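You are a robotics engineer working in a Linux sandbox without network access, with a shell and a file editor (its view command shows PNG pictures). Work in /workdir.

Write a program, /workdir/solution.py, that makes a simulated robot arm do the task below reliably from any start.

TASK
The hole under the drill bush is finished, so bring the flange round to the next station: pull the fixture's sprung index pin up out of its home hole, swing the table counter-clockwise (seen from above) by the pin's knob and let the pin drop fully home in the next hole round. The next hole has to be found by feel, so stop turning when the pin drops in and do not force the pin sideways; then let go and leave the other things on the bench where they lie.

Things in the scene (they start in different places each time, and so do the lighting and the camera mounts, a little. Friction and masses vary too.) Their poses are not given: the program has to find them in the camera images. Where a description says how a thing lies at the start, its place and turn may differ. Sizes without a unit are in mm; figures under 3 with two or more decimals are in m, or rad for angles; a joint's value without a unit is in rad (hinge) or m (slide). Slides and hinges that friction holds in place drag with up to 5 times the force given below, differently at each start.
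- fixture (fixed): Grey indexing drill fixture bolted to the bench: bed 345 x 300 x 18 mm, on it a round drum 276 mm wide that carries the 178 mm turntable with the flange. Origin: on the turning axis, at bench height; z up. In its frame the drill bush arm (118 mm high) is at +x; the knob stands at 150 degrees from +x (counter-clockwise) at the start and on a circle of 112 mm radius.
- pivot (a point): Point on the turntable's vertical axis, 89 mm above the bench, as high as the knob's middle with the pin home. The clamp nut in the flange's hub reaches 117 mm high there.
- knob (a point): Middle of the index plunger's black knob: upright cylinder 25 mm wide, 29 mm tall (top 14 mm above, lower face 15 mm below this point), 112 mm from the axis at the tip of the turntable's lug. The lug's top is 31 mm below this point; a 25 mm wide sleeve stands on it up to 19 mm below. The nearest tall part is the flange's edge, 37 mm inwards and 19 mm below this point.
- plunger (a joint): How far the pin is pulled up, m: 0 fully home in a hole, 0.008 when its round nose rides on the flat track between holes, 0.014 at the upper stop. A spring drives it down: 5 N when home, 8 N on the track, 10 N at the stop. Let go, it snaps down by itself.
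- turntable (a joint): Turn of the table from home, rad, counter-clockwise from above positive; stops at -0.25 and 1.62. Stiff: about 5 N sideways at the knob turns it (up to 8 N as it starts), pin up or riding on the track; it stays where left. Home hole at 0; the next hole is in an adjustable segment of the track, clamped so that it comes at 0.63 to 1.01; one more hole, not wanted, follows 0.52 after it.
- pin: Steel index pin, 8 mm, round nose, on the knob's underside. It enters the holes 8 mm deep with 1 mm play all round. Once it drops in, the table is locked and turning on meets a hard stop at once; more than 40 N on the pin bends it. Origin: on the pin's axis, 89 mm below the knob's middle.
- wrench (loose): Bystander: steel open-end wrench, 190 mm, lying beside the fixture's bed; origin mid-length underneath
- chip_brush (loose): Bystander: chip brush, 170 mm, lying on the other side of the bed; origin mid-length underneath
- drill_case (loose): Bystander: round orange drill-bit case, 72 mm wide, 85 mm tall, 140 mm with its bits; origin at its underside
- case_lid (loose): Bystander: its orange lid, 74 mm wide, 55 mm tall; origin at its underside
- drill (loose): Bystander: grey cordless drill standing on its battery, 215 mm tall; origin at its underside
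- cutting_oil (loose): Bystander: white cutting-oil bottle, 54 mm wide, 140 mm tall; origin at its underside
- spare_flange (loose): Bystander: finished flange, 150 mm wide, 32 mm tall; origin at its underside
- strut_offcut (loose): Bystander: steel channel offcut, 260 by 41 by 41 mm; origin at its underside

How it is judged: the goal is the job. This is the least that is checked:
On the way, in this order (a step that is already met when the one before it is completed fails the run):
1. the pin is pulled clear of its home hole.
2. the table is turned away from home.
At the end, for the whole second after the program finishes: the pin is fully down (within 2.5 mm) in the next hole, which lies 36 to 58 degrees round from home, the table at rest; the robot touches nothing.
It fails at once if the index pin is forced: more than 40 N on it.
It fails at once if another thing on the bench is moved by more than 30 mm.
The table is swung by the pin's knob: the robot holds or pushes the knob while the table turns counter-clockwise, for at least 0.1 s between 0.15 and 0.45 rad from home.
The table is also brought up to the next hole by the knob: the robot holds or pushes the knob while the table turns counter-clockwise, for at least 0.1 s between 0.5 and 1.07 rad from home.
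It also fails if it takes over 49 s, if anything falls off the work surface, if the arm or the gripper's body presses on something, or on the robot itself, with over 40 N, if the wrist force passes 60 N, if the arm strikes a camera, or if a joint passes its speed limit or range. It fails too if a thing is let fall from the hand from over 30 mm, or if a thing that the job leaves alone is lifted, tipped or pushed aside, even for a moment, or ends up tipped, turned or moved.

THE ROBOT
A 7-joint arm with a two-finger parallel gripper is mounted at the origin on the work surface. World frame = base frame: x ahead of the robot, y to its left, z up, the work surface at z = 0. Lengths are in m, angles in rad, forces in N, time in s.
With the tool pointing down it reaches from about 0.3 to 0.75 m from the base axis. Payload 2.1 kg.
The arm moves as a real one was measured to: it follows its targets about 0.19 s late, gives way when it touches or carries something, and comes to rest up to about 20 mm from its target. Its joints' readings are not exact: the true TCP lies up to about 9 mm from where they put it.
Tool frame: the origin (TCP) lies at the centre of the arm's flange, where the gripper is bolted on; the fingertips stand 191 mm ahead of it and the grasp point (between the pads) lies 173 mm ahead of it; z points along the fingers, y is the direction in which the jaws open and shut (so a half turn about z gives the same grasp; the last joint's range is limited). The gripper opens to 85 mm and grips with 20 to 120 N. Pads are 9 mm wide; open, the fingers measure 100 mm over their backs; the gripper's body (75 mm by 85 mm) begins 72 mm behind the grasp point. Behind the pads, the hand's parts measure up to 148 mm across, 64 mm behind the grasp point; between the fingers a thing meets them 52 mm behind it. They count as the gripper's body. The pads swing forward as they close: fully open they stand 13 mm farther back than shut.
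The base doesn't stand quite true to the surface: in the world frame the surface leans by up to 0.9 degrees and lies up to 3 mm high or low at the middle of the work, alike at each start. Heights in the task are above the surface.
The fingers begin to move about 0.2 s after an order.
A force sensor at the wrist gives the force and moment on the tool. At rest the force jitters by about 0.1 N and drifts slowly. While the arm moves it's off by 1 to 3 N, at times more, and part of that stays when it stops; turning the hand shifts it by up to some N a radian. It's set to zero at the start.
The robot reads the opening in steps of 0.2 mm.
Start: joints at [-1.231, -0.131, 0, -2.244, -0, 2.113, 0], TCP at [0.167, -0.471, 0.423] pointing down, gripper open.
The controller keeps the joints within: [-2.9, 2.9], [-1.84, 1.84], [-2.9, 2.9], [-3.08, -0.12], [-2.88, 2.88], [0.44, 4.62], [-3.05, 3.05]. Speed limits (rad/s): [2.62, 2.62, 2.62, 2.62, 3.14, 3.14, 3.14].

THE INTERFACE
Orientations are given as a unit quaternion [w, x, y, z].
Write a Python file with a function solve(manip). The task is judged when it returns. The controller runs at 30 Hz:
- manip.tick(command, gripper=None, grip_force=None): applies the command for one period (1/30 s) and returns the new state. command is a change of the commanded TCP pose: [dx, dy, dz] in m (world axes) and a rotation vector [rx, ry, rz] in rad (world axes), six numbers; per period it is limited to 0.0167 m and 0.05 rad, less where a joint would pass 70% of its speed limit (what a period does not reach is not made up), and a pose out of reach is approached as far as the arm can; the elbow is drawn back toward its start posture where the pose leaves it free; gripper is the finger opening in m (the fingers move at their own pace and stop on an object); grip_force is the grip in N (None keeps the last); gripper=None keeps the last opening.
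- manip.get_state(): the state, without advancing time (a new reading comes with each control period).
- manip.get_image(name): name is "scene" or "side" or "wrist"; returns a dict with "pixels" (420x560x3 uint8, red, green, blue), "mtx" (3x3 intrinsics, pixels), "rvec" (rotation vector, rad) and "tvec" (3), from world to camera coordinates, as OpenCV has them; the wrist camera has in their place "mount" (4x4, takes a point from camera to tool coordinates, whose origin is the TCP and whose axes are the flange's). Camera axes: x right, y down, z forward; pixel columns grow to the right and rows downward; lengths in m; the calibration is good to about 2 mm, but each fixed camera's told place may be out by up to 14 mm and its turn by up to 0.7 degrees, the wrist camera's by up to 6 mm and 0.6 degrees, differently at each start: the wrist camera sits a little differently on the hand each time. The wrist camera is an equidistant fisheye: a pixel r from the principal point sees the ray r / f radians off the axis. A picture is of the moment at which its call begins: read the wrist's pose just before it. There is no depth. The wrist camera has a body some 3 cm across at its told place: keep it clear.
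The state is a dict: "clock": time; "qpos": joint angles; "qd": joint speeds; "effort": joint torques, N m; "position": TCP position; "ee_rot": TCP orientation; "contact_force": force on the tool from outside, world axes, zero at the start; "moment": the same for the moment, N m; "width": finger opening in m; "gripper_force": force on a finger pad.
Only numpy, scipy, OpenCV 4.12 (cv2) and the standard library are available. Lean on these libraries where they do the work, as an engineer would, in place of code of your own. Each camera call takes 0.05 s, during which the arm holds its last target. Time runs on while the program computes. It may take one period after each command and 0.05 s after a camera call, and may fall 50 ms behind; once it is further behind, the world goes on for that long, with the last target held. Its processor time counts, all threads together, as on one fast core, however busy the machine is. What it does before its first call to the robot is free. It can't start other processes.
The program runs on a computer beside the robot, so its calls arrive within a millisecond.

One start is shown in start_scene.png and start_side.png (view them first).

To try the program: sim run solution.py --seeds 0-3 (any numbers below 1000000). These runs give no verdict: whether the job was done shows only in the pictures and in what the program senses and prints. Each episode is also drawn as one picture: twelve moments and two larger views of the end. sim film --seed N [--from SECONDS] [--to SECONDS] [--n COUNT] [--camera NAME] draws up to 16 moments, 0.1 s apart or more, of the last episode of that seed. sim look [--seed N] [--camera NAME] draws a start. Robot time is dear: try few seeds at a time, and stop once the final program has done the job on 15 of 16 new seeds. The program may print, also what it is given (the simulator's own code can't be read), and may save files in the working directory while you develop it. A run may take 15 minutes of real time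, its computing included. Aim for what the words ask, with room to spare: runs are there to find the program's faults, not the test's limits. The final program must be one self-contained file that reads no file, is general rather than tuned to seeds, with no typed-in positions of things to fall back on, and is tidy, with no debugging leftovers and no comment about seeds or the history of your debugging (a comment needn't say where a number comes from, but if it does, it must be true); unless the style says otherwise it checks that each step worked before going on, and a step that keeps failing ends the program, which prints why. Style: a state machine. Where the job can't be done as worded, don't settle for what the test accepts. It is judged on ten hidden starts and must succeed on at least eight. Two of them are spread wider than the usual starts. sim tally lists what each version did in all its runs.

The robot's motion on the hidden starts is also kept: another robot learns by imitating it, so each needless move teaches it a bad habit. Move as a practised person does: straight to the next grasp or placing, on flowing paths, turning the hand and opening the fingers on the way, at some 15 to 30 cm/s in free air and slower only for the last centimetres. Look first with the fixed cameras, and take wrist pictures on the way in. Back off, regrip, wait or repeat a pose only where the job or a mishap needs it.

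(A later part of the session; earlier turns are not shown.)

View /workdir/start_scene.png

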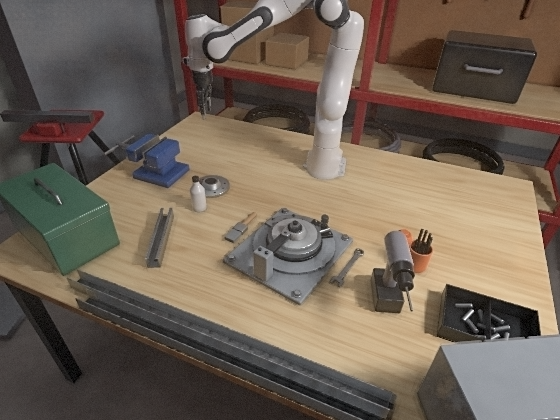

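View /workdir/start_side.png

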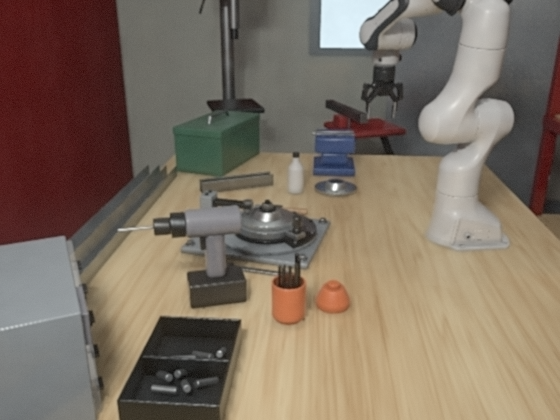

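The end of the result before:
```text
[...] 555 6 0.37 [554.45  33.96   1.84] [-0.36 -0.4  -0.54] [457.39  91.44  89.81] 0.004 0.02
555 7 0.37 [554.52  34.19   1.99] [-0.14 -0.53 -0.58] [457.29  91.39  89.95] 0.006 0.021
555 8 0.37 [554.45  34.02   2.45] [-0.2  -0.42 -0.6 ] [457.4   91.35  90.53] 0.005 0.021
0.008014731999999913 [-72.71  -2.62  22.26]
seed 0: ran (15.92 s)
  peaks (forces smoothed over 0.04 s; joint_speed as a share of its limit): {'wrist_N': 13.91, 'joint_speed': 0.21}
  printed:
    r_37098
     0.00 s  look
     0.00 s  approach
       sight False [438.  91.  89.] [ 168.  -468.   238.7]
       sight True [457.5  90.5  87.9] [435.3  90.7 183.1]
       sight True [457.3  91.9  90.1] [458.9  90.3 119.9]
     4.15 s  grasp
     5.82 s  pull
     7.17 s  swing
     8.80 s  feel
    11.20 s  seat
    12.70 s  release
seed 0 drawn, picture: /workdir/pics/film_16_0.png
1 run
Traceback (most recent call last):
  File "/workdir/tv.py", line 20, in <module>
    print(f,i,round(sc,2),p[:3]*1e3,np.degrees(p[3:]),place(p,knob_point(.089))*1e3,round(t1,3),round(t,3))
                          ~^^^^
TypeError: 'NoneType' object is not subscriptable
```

```bash
cd /workdir; cat data/r_37098.txt | awk 'NR%2==0 || !/^T/'
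```

View /workdir/pics/film_16_0.png

```text
 0.00 s  look
 0.00 s  approach
   sight False [438.  91.  89.] [ 168.  -468.   238.7]
   sight True [457.5  90.5  87.9] [435.3  90.7 183.1]
   sight True [457.3  91.9  90.1] [458.9  90.3 119.9]
 4.15 s  grasp
 5.82 s  pull
T 5.90 aim 0.000 turn 0.000 aimz 0.8 z -0.0 aimr 112.0 r 112.0 Fr -0.7 Ft -1.9 Fz -0.1 w 21.6 [ -6. -11.   1.]
T 5.97 aim 0.000 turn -0.000 aimz 2.9 z 0.0 aimr 111.9 r 112.0 Fr -0.7 Ft -1.9 Fz -0.2 w 21.6 [ -6. -11.   2.]
T 6.03 aim 0.000 turn -0.000 aimz 4.6 z 0.0 aimr 111.9 r 112.0 Fr -0.9 Ft -2.1 Fz -1.1 w 21.6 [ -6. -11.   2.]
T 6.10 aim 0.000 turn -0.000 aimz 6.3 z 0.1 aimr 111.9 r 112.0 Fr -0.9 Ft -2.3 Fz -2.2 w 21.6 [ -6. -11.   2.]
T 6.17 aim 0.000 turn -0.000 aimz 7.9 z 0.1 aimr 111.8 r 112.0 Fr -1.0 Ft -2.4 Fz -3.1 w 21.6 [ -6. -12.   2.]
T 6.23 aim 0.000 turn -0.000 aimz 9.6 z 0.1 aimr 111.7 r 112.0 Fr -1.1 Ft -2.5 Fz -4.1 w 21.6 [ -6. -12.   2.]
T 6.30 aim 0.000 turn -0.000 aimz 11.3 z 0.2 aimr 111.7 r 111.9 Fr -1.3 Ft -2.6 Fz -5.2 w 21.6 [ -6. -12.   2.]
T 6.37 aim 0.000 turn -0.001 aimz 12.9 z 0.2 aimr 111.6 r 111.9 Fr -1.4 Ft -2.7 Fz -6.2 w 21.6 [ -7. -12.   3.]
T 6.43 aim 0.000 turn -0.001 aimz 14.6 z 0.3 aimr 111.5 r 111.9 Fr -1.1 Ft -2.5 Fz -6.5 w 21.6 [ -7. -12.   3.]
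T 6.50 aim 0.000 turn -0.002 aimz 16.3 z 0.6 aimr 111.5 r 111.8 Fr 0.0 Ft -1.7 Fz -6.5 w 21.6 [ -7. -13.   4.]
T 6.57 aim 0.000 turn -0.002 aimz 17.9 z 0.9 aimr 111.5 r 111.8 Fr 0.4 Ft -1.3 Fz -6.7 w 21.6 [ -7. -13.   4.]
T 6.63 aim 0.000 turn -0.002 aimz 19.6 z 1.6 aimr 111.5 r 111.8 Fr 0.3 Ft -1.5 Fz -7.0 w 21.6 [ -7. -13.   4.]
T 6.70 aim 0.000 turn -0.001 aimz 21.3 z 2.4 aimr 111.5 r 111.8 Fr -0.1 Ft -2.0 Fz -7.1 w 21.6 [ -8. -13.   4.]
T 6.77 aim 0.000 turn -0.001 aimz 22.9 z 3.6 aimr 111.5 r 111.8 Fr -0.2 Ft -2.1 Fz -7.5 w 21.6 [ -8. -14.   4.]
T 6.83 aim 0.000 turn -0.001 aimz 24.6 z 4.9 aimr 111.5 r 111.8 Fr -0.1 Ft -2.1 Fz -8.0 w 21.6 [ -9. -15.   4.]
T 6.90 aim 0.000 turn -0.000 aimz 26.3 z 6.1 aimr 111.5 r 111.8 Fr -0.2 Ft -2.4 Fz -8.0 w 21.6 [ -9. -15.   4.]
T 6.97 aim 0.000 turn -0.000 aimz 27.9 z 7.3 aimr 111.5 r 111.8 Fr -0.4 Ft -2.6 Fz -8.4 w 21.6 [-10. -16.   4.]
T 7.03 aim 0.000 turn 0.000 aimz 29.6 z 8.4 aimr 111.5 r 111.8 Fr -0.8 Ft -2.8 Fz -9.2 w 21.6 [-10. -16.   4.]
T 7.10 aim 0.000 turn 0.000 aimz 31.3 z 9.6 aimr 111.4 r 111.8 Fr -1.0 Ft -3.1 Fz -9.5 w 21.6 [-10. -17.   4.]
T 7.17 aim 0.000 turn 0.000 aimz 32.9 z 10.6 aimr 111.4 r 111.8 Fr -0.8 Ft -3.6 Fz -9.6 w 21.6 [-11. -17.   4.]
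 7.17 s  swing
T 7.20 aim 0.013 turn 0.000 aimz 32.9 z 11.2 aimr 111.4 r 111.8 Fr -0.9 Ft -3.7 Fz -9.9 w 21.6 [-11. -18.   4.]
T 7.27 aim 0.040 turn 0.001 aimz 32.9 z 12.2 aimr 111.3 r 111.8 Fr -1.1 Ft -4.0 Fz -10.7 w 21.6 [-11. -18.   3.]
T 7.33 aim 0.067 turn 0.001 aimz 32.9 z 13.2 aimr 111.2 r 111.8 Fr -1.3 Ft -4.2 Fz -11.1 w 21.6 [-11. -19.   3.]
T 7.40 aim 0.093 turn 0.002 aimz 32.9 z 13.9 aimr 111.2 r 111.8 Fr -1.0 Ft -4.8 Fz -11.0 w 21.6 [-12. -19.   9.]
T 7.47 aim 0.120 turn 0.010 aimz 32.9 z 14.3 aimr 111.1 r 111.7 Fr -0.1 Ft -4.7 Fz -11.0 w 21.6 [-12. -17.  13.]
T 7.53 aim 0.147 turn 0.028 aimz 32.9 z 14.2 aimr 111.1 r 111.7 Fr 0.6 Ft -4.5 Fz -11.1 w 21.6 [-13. -15.  13.]
T 7.60 aim 0.173 turn 0.051 aimz 32.9 z 13.9 aimr 111.2 r 111.8 Fr 0.8 Ft -4.6 Fz -11.3 w 21.6 [-13. -13.  12.]
T 7.67 aim 0.200 turn 0.075 aimz 32.9 z 13.8 aimr 111.2 r 111.9 Fr 1.0 Ft -4.3 Fz -11.5 w 21.6 [-13. -12.  12.]
T 7.73 aim 0.227 turn 0.102 aimz 32.9 z 13.8 aimr 111.3 r 111.9 Fr 1.3 Ft -4.5 Fz -11.4 w 21.6 [-13. -11.  11.]
T 7.80 aim 0.253 turn 0.128 aimz 32.9 z 14.0 aimr 111.3 r 112.0 Fr 1.2 Ft -4.6 Fz -10.9 w 21.6 [-13. -11.  11.]
T 7.87 aim 0.280 turn 0.155 aimz 32.9 z 14.2 aimr 111.4 r 112.0 Fr 0.8 Ft -4.5 Fz -10.9 w 21.6 [-13. -10.  10.]
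T 7.93 aim 0.307 turn 0.183 aimz 32.9 z 14.2 aimr 111.4 r 112.1 Fr 0.5 Ft -4.9 Fz -12.0 w 21.6 [-13. -10.   9.]
T 8.00 aim 0.333 turn 0.210 aimz 32.9 z 14.2 aimr 111.4 r 112.2 Fr 0.8 Ft -4.4 Fz -11.7 w 21.6 [-13.  -9.   9.]
T 8.07 aim 0.360 turn 0.237 aimz 30.2 z 14.2 aimr 111.5 r 112.3 Fr 0.8 Ft -3.9 Fz -12.1 w 21.6 [-13.  -8.   9.]
T 8.13 aim 0.387 turn 0.264 aimz 27.4 z 14.1 aimr 111.5 r 112.4 Fr 0.7 Ft -4.0 Fz -11.3 w 21.6 [-13.  -7.   9.]
T 8.20 aim 0.413 turn 0.291 aimz 24.8 z 13.9 aimr 111.5 r 112.5 Fr 0.6 Ft -3.7 Fz -10.9 w 21.6 [-14.  -6.   8.]
T 8.27 aim 0.440 turn 0.319 aimz 22.2 z 13.3 aimr 111.6 r 112.6 Fr -0.3 Ft -3.9 Fz -10.5 w 21.6 [-13.  -5.   7.]
T 8.33 aim 0.467 turn 0.346 aimz 19.7 z 12.5 aimr 111.5 r 112.7 Fr -1.2 Ft -3.3 Fz -10.3 w 21.6 [-13.  -3.   7.]
T 8.40 aim 0.493 turn 0.372 aimz 17.3 z 11.5 aimr 111.5 r 112.8 Fr -0.8 Ft -2.7 Fz -9.8 w 21.6 [-13.  -3.   8.]
T 8.47 aim 0.520 turn 0.398 aimz 14.9 z 10.4 aimr 111.4 r 112.8 Fr -0.5 Ft -2.9 Fz -9.6 w 21.6 [-12.  -3.   8.]
T 8.53 aim 0.547 turn 0.423 aimz 12.6 z 9.3 aimr 111.4 r 112.9 Fr -0.8 Ft -3.3 Fz -9.6 w 21.6 [-12.  -4.   8.]
T 8.60 aim 0.573 turn 0.448 aimz 10.3 z 8.2 aimr 111.3 r 113.0 Fr -1.4 Ft -2.8 Fz -9.6 w 21.6 [-11.  -6.  10.]
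T 8.67 aim 0.600 turn 0.472 aimz 8.0 z 7.4 aimr 111.3 r 113.0 Fr -0.2 Ft -2.7 Fz -6.6 w 21.6 [-11.  -7.  12.]
T 8.73 aim 0.627 turn 0.488 aimz 6.5 z 7.4 aimr 111.3 r 113.0 Fr 2.4 Ft -3.7 Fz -1.0 w 21.6 [-11.  -7.  20.]
T 8.80 aim 0.653 turn 0.506 aimz 6.0 z 7.3 aimr 111.4 r 113.1 Fr 2.6 Ft -3.5 Fz 0.3 w 21.6 [-11.  -7.  23.]
 8.80 s  feel
T 8.83 aim 0.658 turn 0.517 aimz 5.8 z 7.3 aimr 111.5 r 113.1 Fr 3.0 Ft -3.4 Fz 0.4 w 21.6 [-10.  -7.  23.]
T 8.90 aim 0.668 turn 0.540 aimz 5.5 z 7.3 aimr 111.6 r 113.2 Fr 3.5 Ft -3.0 Fz 0.3 w 21.6 [-10.  -6.  23.]
T 8.97 aim 0.678 turn 0.563 aimz 5.2 z 7.1 aimr 111.8 r 113.2 Fr 3.8 Ft -2.4 Fz 1.0 w 21.6 [-10.  -6.  21.]
T 9.03 aim 0.688 turn 0.582 aimz 4.8 z 6.8 aimr 112.0 r 113.3 Fr 2.3 Ft -1.3 Fz -0.5 w 21.6 [-10.  -7.  17.]
T 9.10 aim 0.698 turn 0.593 aimz 4.4 z 6.7 aimr 112.2 r 113.3 Fr 3.3 Ft -2.5 Fz 1.9 w 21.6 [-9. -8. 22.]
T 9.17 aim 0.708 turn 0.599 aimz 4.4 z 6.8 aimr 112.3 r 113.3 Fr 4.2 Ft -2.3 Fz 2.5 w 21.6 [-9. -8. 26.]
T 9.23 aim 0.718 turn 0.607 aimz 4.6 z 6.9 aimr 112.6 r 113.3 Fr 4.3 Ft -1.8 Fz 2.5 w 21.6 [-9. -8. 26.]
T 9.30 aim 0.728 turn 0.616 aimz 4.6 z 7.0 aimr 112.8 r 113.3 Fr 3.8 Ft -1.9 Fz 2.1 w 21.6 [-9. -8. 26.]
T 9.37 aim 0.738 turn 0.626 aimz 4.6 z 7.0 aimr 113.0 r 113.4 Fr 3.7 Ft -1.7 Fz 1.9 w 21.6 [-9. -8. 26.]
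T 9.43 aim 0.748 turn 0.635 aimz 4.6 z 7.0 aimr 113.2 r 113.5 Fr 3.6 Ft -1.6 Fz 2.1 w 21.6 [-9. -8. 26.]
T 9.50 aim 0.758 turn 0.646 aimz 4.6 z 7.0 aimr 113.4 r 113.5 Fr 3.2 Ft -1.5 Fz 1.8 w 21.6 [-9. -8. 26.]
T 9.57 aim 0.768 turn 0.656 aimz 4.6 z 7.0 aimr 113.5 r 113.5 Fr 2.7 Ft -1.4 Fz 1.0 w 21.6 [-9. -8. 26.]
T 9.63 aim 0.778 turn 0.668 aimz 4.3 z 7.0 aimr 113.7 r 113.6 Fr 2.2 Ft -0.7 Fz 0.8 w 21.6 [-8. -9. 25.]
T 9.70 aim 0.788 turn 0.678 aimz 4.1 z 7.1 aimr 113.8 r 113.6 Fr 2.1 Ft -0.8 Fz 0.0 w 21.6 [-8. -9. 25.]
T 9.77 aim 0.798 turn 0.690 aimz 3.7 z 7.0 aimr 113.9 r 113.7 Fr 2.2 Ft -1.3 Fz -0.4 w 21.6 [-8. -9. 24.]
T 9.83 aim 0.808 turn 0.700 aimz 3.2 z 7.0 aimr 114.0 r 113.7 Fr 2.1 Ft -1.0 Fz -0.3 w 21.6 [ -8. -10.  24.]
T 9.90 aim 0.818 turn 0.710 aimz 2.7 z 7.0 aimr 114.1 r 113.7 Fr 2.2 Ft -0.9 Fz -0.5 w 21.6 [ -8. -11.  25.]
T 9.97 aim 0.828 turn 0.720 aimz 2.2 z 7.1 aimr 114.2 r 113.7 Fr 2.4 Ft -1.4 Fz -0.7 w 21.6 [ -8. -11.  25.]
T 10.03 aim 0.838 turn 0.732 aimz 1.6 z 6.8 aimr 114.4 r 113.9 Fr 1.1 Ft -0.5 Fz -3.1 w 21.6 [ -8. -12.  24.]
T 10.10 aim 0.848 turn 0.740 aimz 0.6 z 6.7 aimr 114.4 r 113.8 Fr 0.9 Ft -1.3 Fz -1.4 w 21.6 [ -8. -14.  26.]
T 10.17 aim 0.858 turn 0.745 aimz 0.2 z 6.7 aimr 114.5 r 113.8 Fr 2.3 Ft -1.6 Fz 2.6 w 21.6 [ -8. -14.  29.]
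T 10.23 aim 0.868 turn 0.752 aimz 0.4 z 6.8 aimr 114.6 r 113.8 Fr 3.2 Ft -2.1 Fz 4.3 w 21.6 [ -8. -15.  30.]
T 10.30 aim 0.878 turn 0.761 aimz 0.9 z 6.8 aimr 114.8 r 113.9 Fr 3.1 Ft -1.4 Fz 4.2 w 21.6 [ -8. -15.  30.]
T 10.37 aim 0.888 turn 0.771 aimz 1.3 z 6.9 aimr 114.9 r 113.9 Fr 2.1 Ft -0.9 Fz 2.5 w 21.6 [ -8. -16.  30.]
T 10.43 aim 0.898 turn 0.782 aimz 1.3 z 6.9 aimr 115.0 r 114.0 Fr 1.4 Ft -0.7 Fz 0.5 w 21.6 [ -8. -17.  29.]
T 10.50 aim 0.908 turn 0.794 aimz 0.9 z 7.0 aimr 115.1 r 114.0 Fr 0.2 Ft -0.5 Fz -1.2 w 21.6 [ -8. -18.  28.]
T 10.57 aim 0.918 turn 0.806 aimz 0.2 z 7.0 aimr 115.1 r 114.0 Fr 0.2 Ft 0.1 Fz -1.5 w 21.6 [ -8. -19.  27.]
T 10.63 aim 0.928 turn 0.817 aimz -0.5 z 7.0 aimr 115.1 r 114.1 Fr 0.1 Ft 0.4 Fz -1.2 w 21.6 [ -8. -20.  27.]
T 10.70 aim 0.938 turn 0.827 aimz -1.1 z 7.0 aimr 115.1 r 114.1 Fr -0.1 Ft 0.2 Fz -0.3 w 21.6 [ -8. -21.  28.]
T 10.77 aim 0.948 turn 0.836 aimz -1.5 z 7.0 aimr 115.1 r 114.1 Fr 0.4 Ft 0.1 Fz 0.1 w 21.6 [ -8. -22.  28.]
T 10.83 aim 0.958 turn 0.845 aimz -1.9 z 6.9 aimr 115.1 r 114.2 Fr 0.9 Ft 0.1 Fz 0.3 w 21.6 [ -8. -22.  30.]
T 10.90 aim 0.968 turn 0.853 aimz -2.3 z 6.9 aimr 115.2 r 114.2 Fr 0.5 Ft -0.0 Fz 0.4 w 21.6 [ -8. -23.  31.]
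T 10.97 aim 0.978 turn 0.861 aimz -2.6 z 6.9 aimr 115.2 r 114.2 Fr 0.2 Ft 0.0 Fz 0.6 w 21.6 [ -8. -24.  32.]
T 11.03 aim 0.988 turn 0.871 aimz -2.9 z 6.8 aimr 115.2 r 114.2 Fr -0.1 Ft 0.8 Fz -0.4 w 21.6 [ -8. -25.  32.]
T 11.10 aim 0.998 turn 0.886 aimz -3.3 z 5.8 aimr 115.2 r 114.3 Fr -1.0 Ft 1.7 Fz -2.4 w 21.6 [ -8. -27.  27.]
T 11.17 aim 1.008 turn 0.900 aimz -3.8 z 5.0 aimr 115.2 r 114.4 Fr 0.4 Ft 1.1 Fz 0.5 w 21.6 [ -9. -27.  27.]
11.20 s  seat
T 11.27 aim 0.985 turn 0.917 aimz -5.3 z 1.8 aimr 115.1 r 114.4 Fr -3.0 Ft 1.5 Fz -6.7 w 21.6 [ -9. -28.  28.]
T 11.33 aim 0.985 turn 0.922 aimz -7.4 z -0.9 aimr 115.0 r 114.2 Fr 0.3 Ft 1.5 Fz 3.9 w 21.6 [ -9. -27.  26.]
T 11.40 aim 0.985 turn 0.926 aimz -7.2 z -0.6 aimr 115.1 r 114.2 Fr 4.0 Ft 0.2 Fz 8.6 w 21.6 [ -9. -27.  21.]
T 11.47 aim 0.985 turn 0.926 aimz -7.0 z -0.7 aimr 115.2 r 114.2 Fr 2.2 Ft 1.0 Fz 1.1 w 21.6 [ -9. -27.  21.]
T 11.53 aim 0.985 turn 0.927 aimz -7.6 z -0.6 aimr 115.4 r 114.2 Fr 2.2 Ft 1.0 Fz 1.4 w 21.6 [ -9. -27.  21.]
T 11.60 aim 0.985 turn 0.926 aimz -8.1 z -0.7 aimr 115.5 r 114.2 Fr 2.2 Ft 1.0 Fz 1.7 w 21.6 [ -9. -27.  21.]
T 11.67 aim 0.985 turn 0.926 aimz -8.5 z -0.7 aimr 115.6 r 114.2 Fr 2.2 Ft 1.1 Fz 1.7 w 21.6 [ -9. -27.  21.]
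T 11.73 aim 0.985 turn 0.927 aimz -9.0 z -0.6 aimr 115.7 r 114.2 Fr 2.1 Ft 1.0 Fz 1.5 w 21.6 [ -9. -27.  21.]
T 11.80 aim 0.985 turn 0.926 aimz -9.5 z -0.7 aimr 115.8 r 114.2 Fr 1.9 Ft 1.0 Fz 1.6 w 21.6 [ -9. -27.  21.]
T 11.87 aim 0.985 turn 0.927 aimz -10.0 z -0.6 aimr 115.9 r 114.2 Fr 2.0 Ft 0.8 Fz 1.6 w 21.6 [ -9. -27.  21.]
T 11.93 aim 0.985 turn 0.927 aimz -10.5 z -0.6 aimr 116.0 r 114.2 Fr 2.0 Ft 0.8 Fz 1.7 w 21.6 [ -9. -27.  21.]
T 12.00 aim 0.985 turn 0.927 aimz -10.9 z -0.7 aimr 116.1 r 114.2 Fr 1.9 Ft 0.6 Fz 2.0 w 21.6 [ -9. -27.  21.]
T 12.07 aim 0.985 turn 0.927 aimz -11.3 z -0.7 aimr 116.2 r 114.2 Fr 1.9 Ft 0.6 Fz 2.3 w 21.6 [ -9. -27.  21.]
T 12.13 aim 0.985 turn 0.927 aimz -11.6 z -0.7 aimr 116.3 r 114.2 Fr 2.0 Ft 0.5 Fz 2.5 w 21.6 [ -9. -27.  21.]
T 12.20 aim 0.985 turn 0.927 aimz -11.9 z -0.7 aimr 116.4 r 114.2 Fr 2.0 Ft 0.3 Fz 2.7 w 21.6 [ -9. -27.  20.]
T 12.27 aim 0.985 turn 0.927 aimz -12.2 z -0.7 aimr 116.5 r 114.2 Fr 2.0 Ft 0.2 Fz 3.0 w 21.6 [ -9. -27.  21.]
T 12.33 aim 0.985 turn 0.927 aimz -12.4 z -0.7 aimr 116.7 r 114.2 Fr 2.0 Ft 0.1 Fz 3.1 w 21.6 [ -9. -27.  20.]
T 12.40 aim 0.985 turn 0.927 aimz -12.6 z -0.7 aimr 116.8 r 114.2 Fr 1.9 Ft 0.0 Fz 3.3 w 21.6 [ -9. -27.  20.]
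T 12.47 aim 0.985 turn 0.927 aimz -12.7 z -0.7 aimr 116.9 r 114.2 Fr 2.0 Ft -0.1 Fz 3.4 w 21.6 [ -9. -27.  20.]
T 12.53 aim 0.985 turn 0.927 aimz -12.8 z -0.7 aimr 117.0 r 114.3 Fr 1.9 Ft -0.1 Fz 3.5 w 21.6 [ -9. -27.  21.]
T 12.60 aim 0.985 turn 0.927 aimz -12.9 z -0.7 aimr 117.1 r 114.2 Fr 1.9 Ft -0.1 Fz 3.5 w 21.6 [ -9. -27.  20.]
T 12.67 aim 0.985 turn 0.927 aimz -13.0 z -0.7 aimr 117.2 r 114.2 Fr 2.0 Ft -0.1 Fz 3.7 w 21.6 [ -9. -27.  21.]
12.70 s  release
T 12.82 aim 0.985 turn 0.927 aimz -13.0 z -0.7 aimr 117.3 r 114.3 Fr 1.9 Ft -0.2 Fz 3.6 w 21.6 [ -9. -27.  21.]
T 12.88 aim 0.985 turn 0.927 aimz -13.0 z -0.7 aimr 117.4 r 114.2 Fr 2.0 Ft -0.2 Fz 3.6 w 21.6 [ -9. -27.  21.]
T 12.95 aim 0.985 turn 0.927 aimz -13.0 z -0.7 aimr 117.5 r 114.2 Fr 2.0 Ft -0.2 Fz 3.6 w 21.6 [ -9. -27.  21.]
T 13.02 aim 0.985 turn 0.928 aimz -13.0 z -2.1 aimr 117.6 r 115.1 Fr 2.6 Ft 1.8 Fz 0.9 w 30.0 [-10. -25.  23.]
T 13.08 aim 0.985 turn 0.936 aimz -13.0 z -4.3 aimr 117.8 r 117.6 Fr 4.3 Ft 3.1 Fz 0.2 w 40.0 [-10. -19.  18.]
T 13.15 aim 0.985 turn 0.947 aimz -13.0 z -6.1 aimr 118.0 r 119.9 Fr 4.7 Ft 3.0 Fz 0.0 w 49.2 [-10. -15.   9.]
T 13.22 aim 0.985 turn 0.956 aimz -13.0 z -7.2 aimr 118.3 r 121.4 Fr 5.0 Ft 3.1 Fz -0.1 w 50.0 [-10. -12.   0.]
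T 13.28 aim 0.985 turn 0.961 aimz -13.0 z -7.7 aimr 118.6 r 122.2 Fr 5.2 Ft 3.1 Fz -0.2 w 50.0 [-10. -11.  -5.]
T 13.35 aim 0.985 turn 0.963 aimz -13.0 z -7.7 aimr 118.8 r 122.4 Fr 5.1 Ft 3.1 Fz -0.1 w 50.0 [-10. -11.  -6.]
T 13.42 aim 0.985 turn 0.963 aimz -13.0 z -7.7 aimr 119.1 r 122.4 Fr 5.0 Ft 2.9 Fz 0.0 w 50.0 [-10. -11.  -6.]
T 13.48 aim 0.985 turn 0.963 aimz -9.0 z -7.7 aimr 119.4 r 122.4 Fr 5.2 Ft 2.7 Fz 0.1 w 50.0 [-10. -11.  -6.]
T 13.55 aim 0.985 turn 0.963 aimz -5.0 z -7.7 aimr 119.7 r 122.4 Fr 5.1 Ft 2.6 Fz 0.1 w 50.0 [-10. -11.  -6.]
T 13.62 aim 0.985 turn 0.964 aimz -1.0 z -7.7 aimr 119.9 r 122.4 Fr 5.1 Ft 2.7 Fz 0.0 w 50.0 [-10. -11.  -6.]
T 13.68 aim 0.985 turn 0.965 aimz 3.0 z -7.5 aimr 120.2 r 122.3 Fr 5.0 Ft 2.7 Fz -0.2 w 50.0 [-10. -12.  -8.]
T 13.75 aim 0.985 turn 0.968 aimz 7.0 z -6.4 aimr 120.5 r 121.8 Fr 5.1 Ft 2.6 Fz -0.4 w 50.0 [-10. -14. -11.]
T 13.82 aim 0.985 turn 0.973 aimz 11.0 z -4.3 aimr 120.7 r 120.9 Fr 5.2 Ft 2.8 Fz -0.3 w 50.0 [ -9. -19. -15.]
T 13.88 aim 0.985 turn 0.977 aimz 15.0 z -1.4 aimr 121.0 r 120.1 Fr 5.5 Ft 2.9 Fz -0.5 w 50.0 [ -9. -23. -19.]
T 13.95 aim 0.985 turn 0.978 aimz 19.0 z 2.1 aimr 121.3 r 119.9 Fr 5.8 Ft 2.8 Fz -0.5 w 50.0 [ -9. -25. -21.]
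T 14.02 aim 0.985 turn 0.978 aimz 23.0 z 6.1 aimr 121.6 r 120.1 Fr 5.6 Ft 2.5 Fz 0.1 w 50.0 [ -9. -26. -21.]
T 14.08 aim 0.985 turn 0.977 aimz 27.0 z 10.3 aimr 121.9 r 120.5 Fr 5.2 Ft 2.4 Fz 0.1 w 50.0 [ -8. -27. -20.]
T 14.15 aim 0.985 turn 0.976 aimz 31.0 z 14.6 aimr 122.2 r 120.9 Fr 4.9 Ft 2.4 Fz 0.1 w 50.0 [ -8. -28. -19.]
T 14.22 aim 0.985 turn 0.975 aimz 35.0 z 18.9 aimr 122.5 r 121.4 Fr 4.9 Ft 2.4 Fz -0.3 w 50.0 [ -8. -29. -17.]
T 14.28 aim 0.985 turn 0.973 aimz 39.0 z 23.1 aimr 122.7 r 122.0 Fr 4.9 Ft 3.0 Fz -0.4 w 50.0 [ -7. -29. -16.]
T 14.35 aim 0.985 turn 0.972 aimz 43.0 z 27.2 aimr 123.0 r 122.5 Fr 5.0 Ft 2.8 Fz -0.2 w 50.0 [ -7. -29. -14.]
T 14.42 aim 0.985 turn 0.971 aimz 47.0 z 31.3 aimr 123.3 r 122.7 Fr 5.0 Ft 3.1 Fz -0.3 w 50.0 [ -7. -30. -13.]
```

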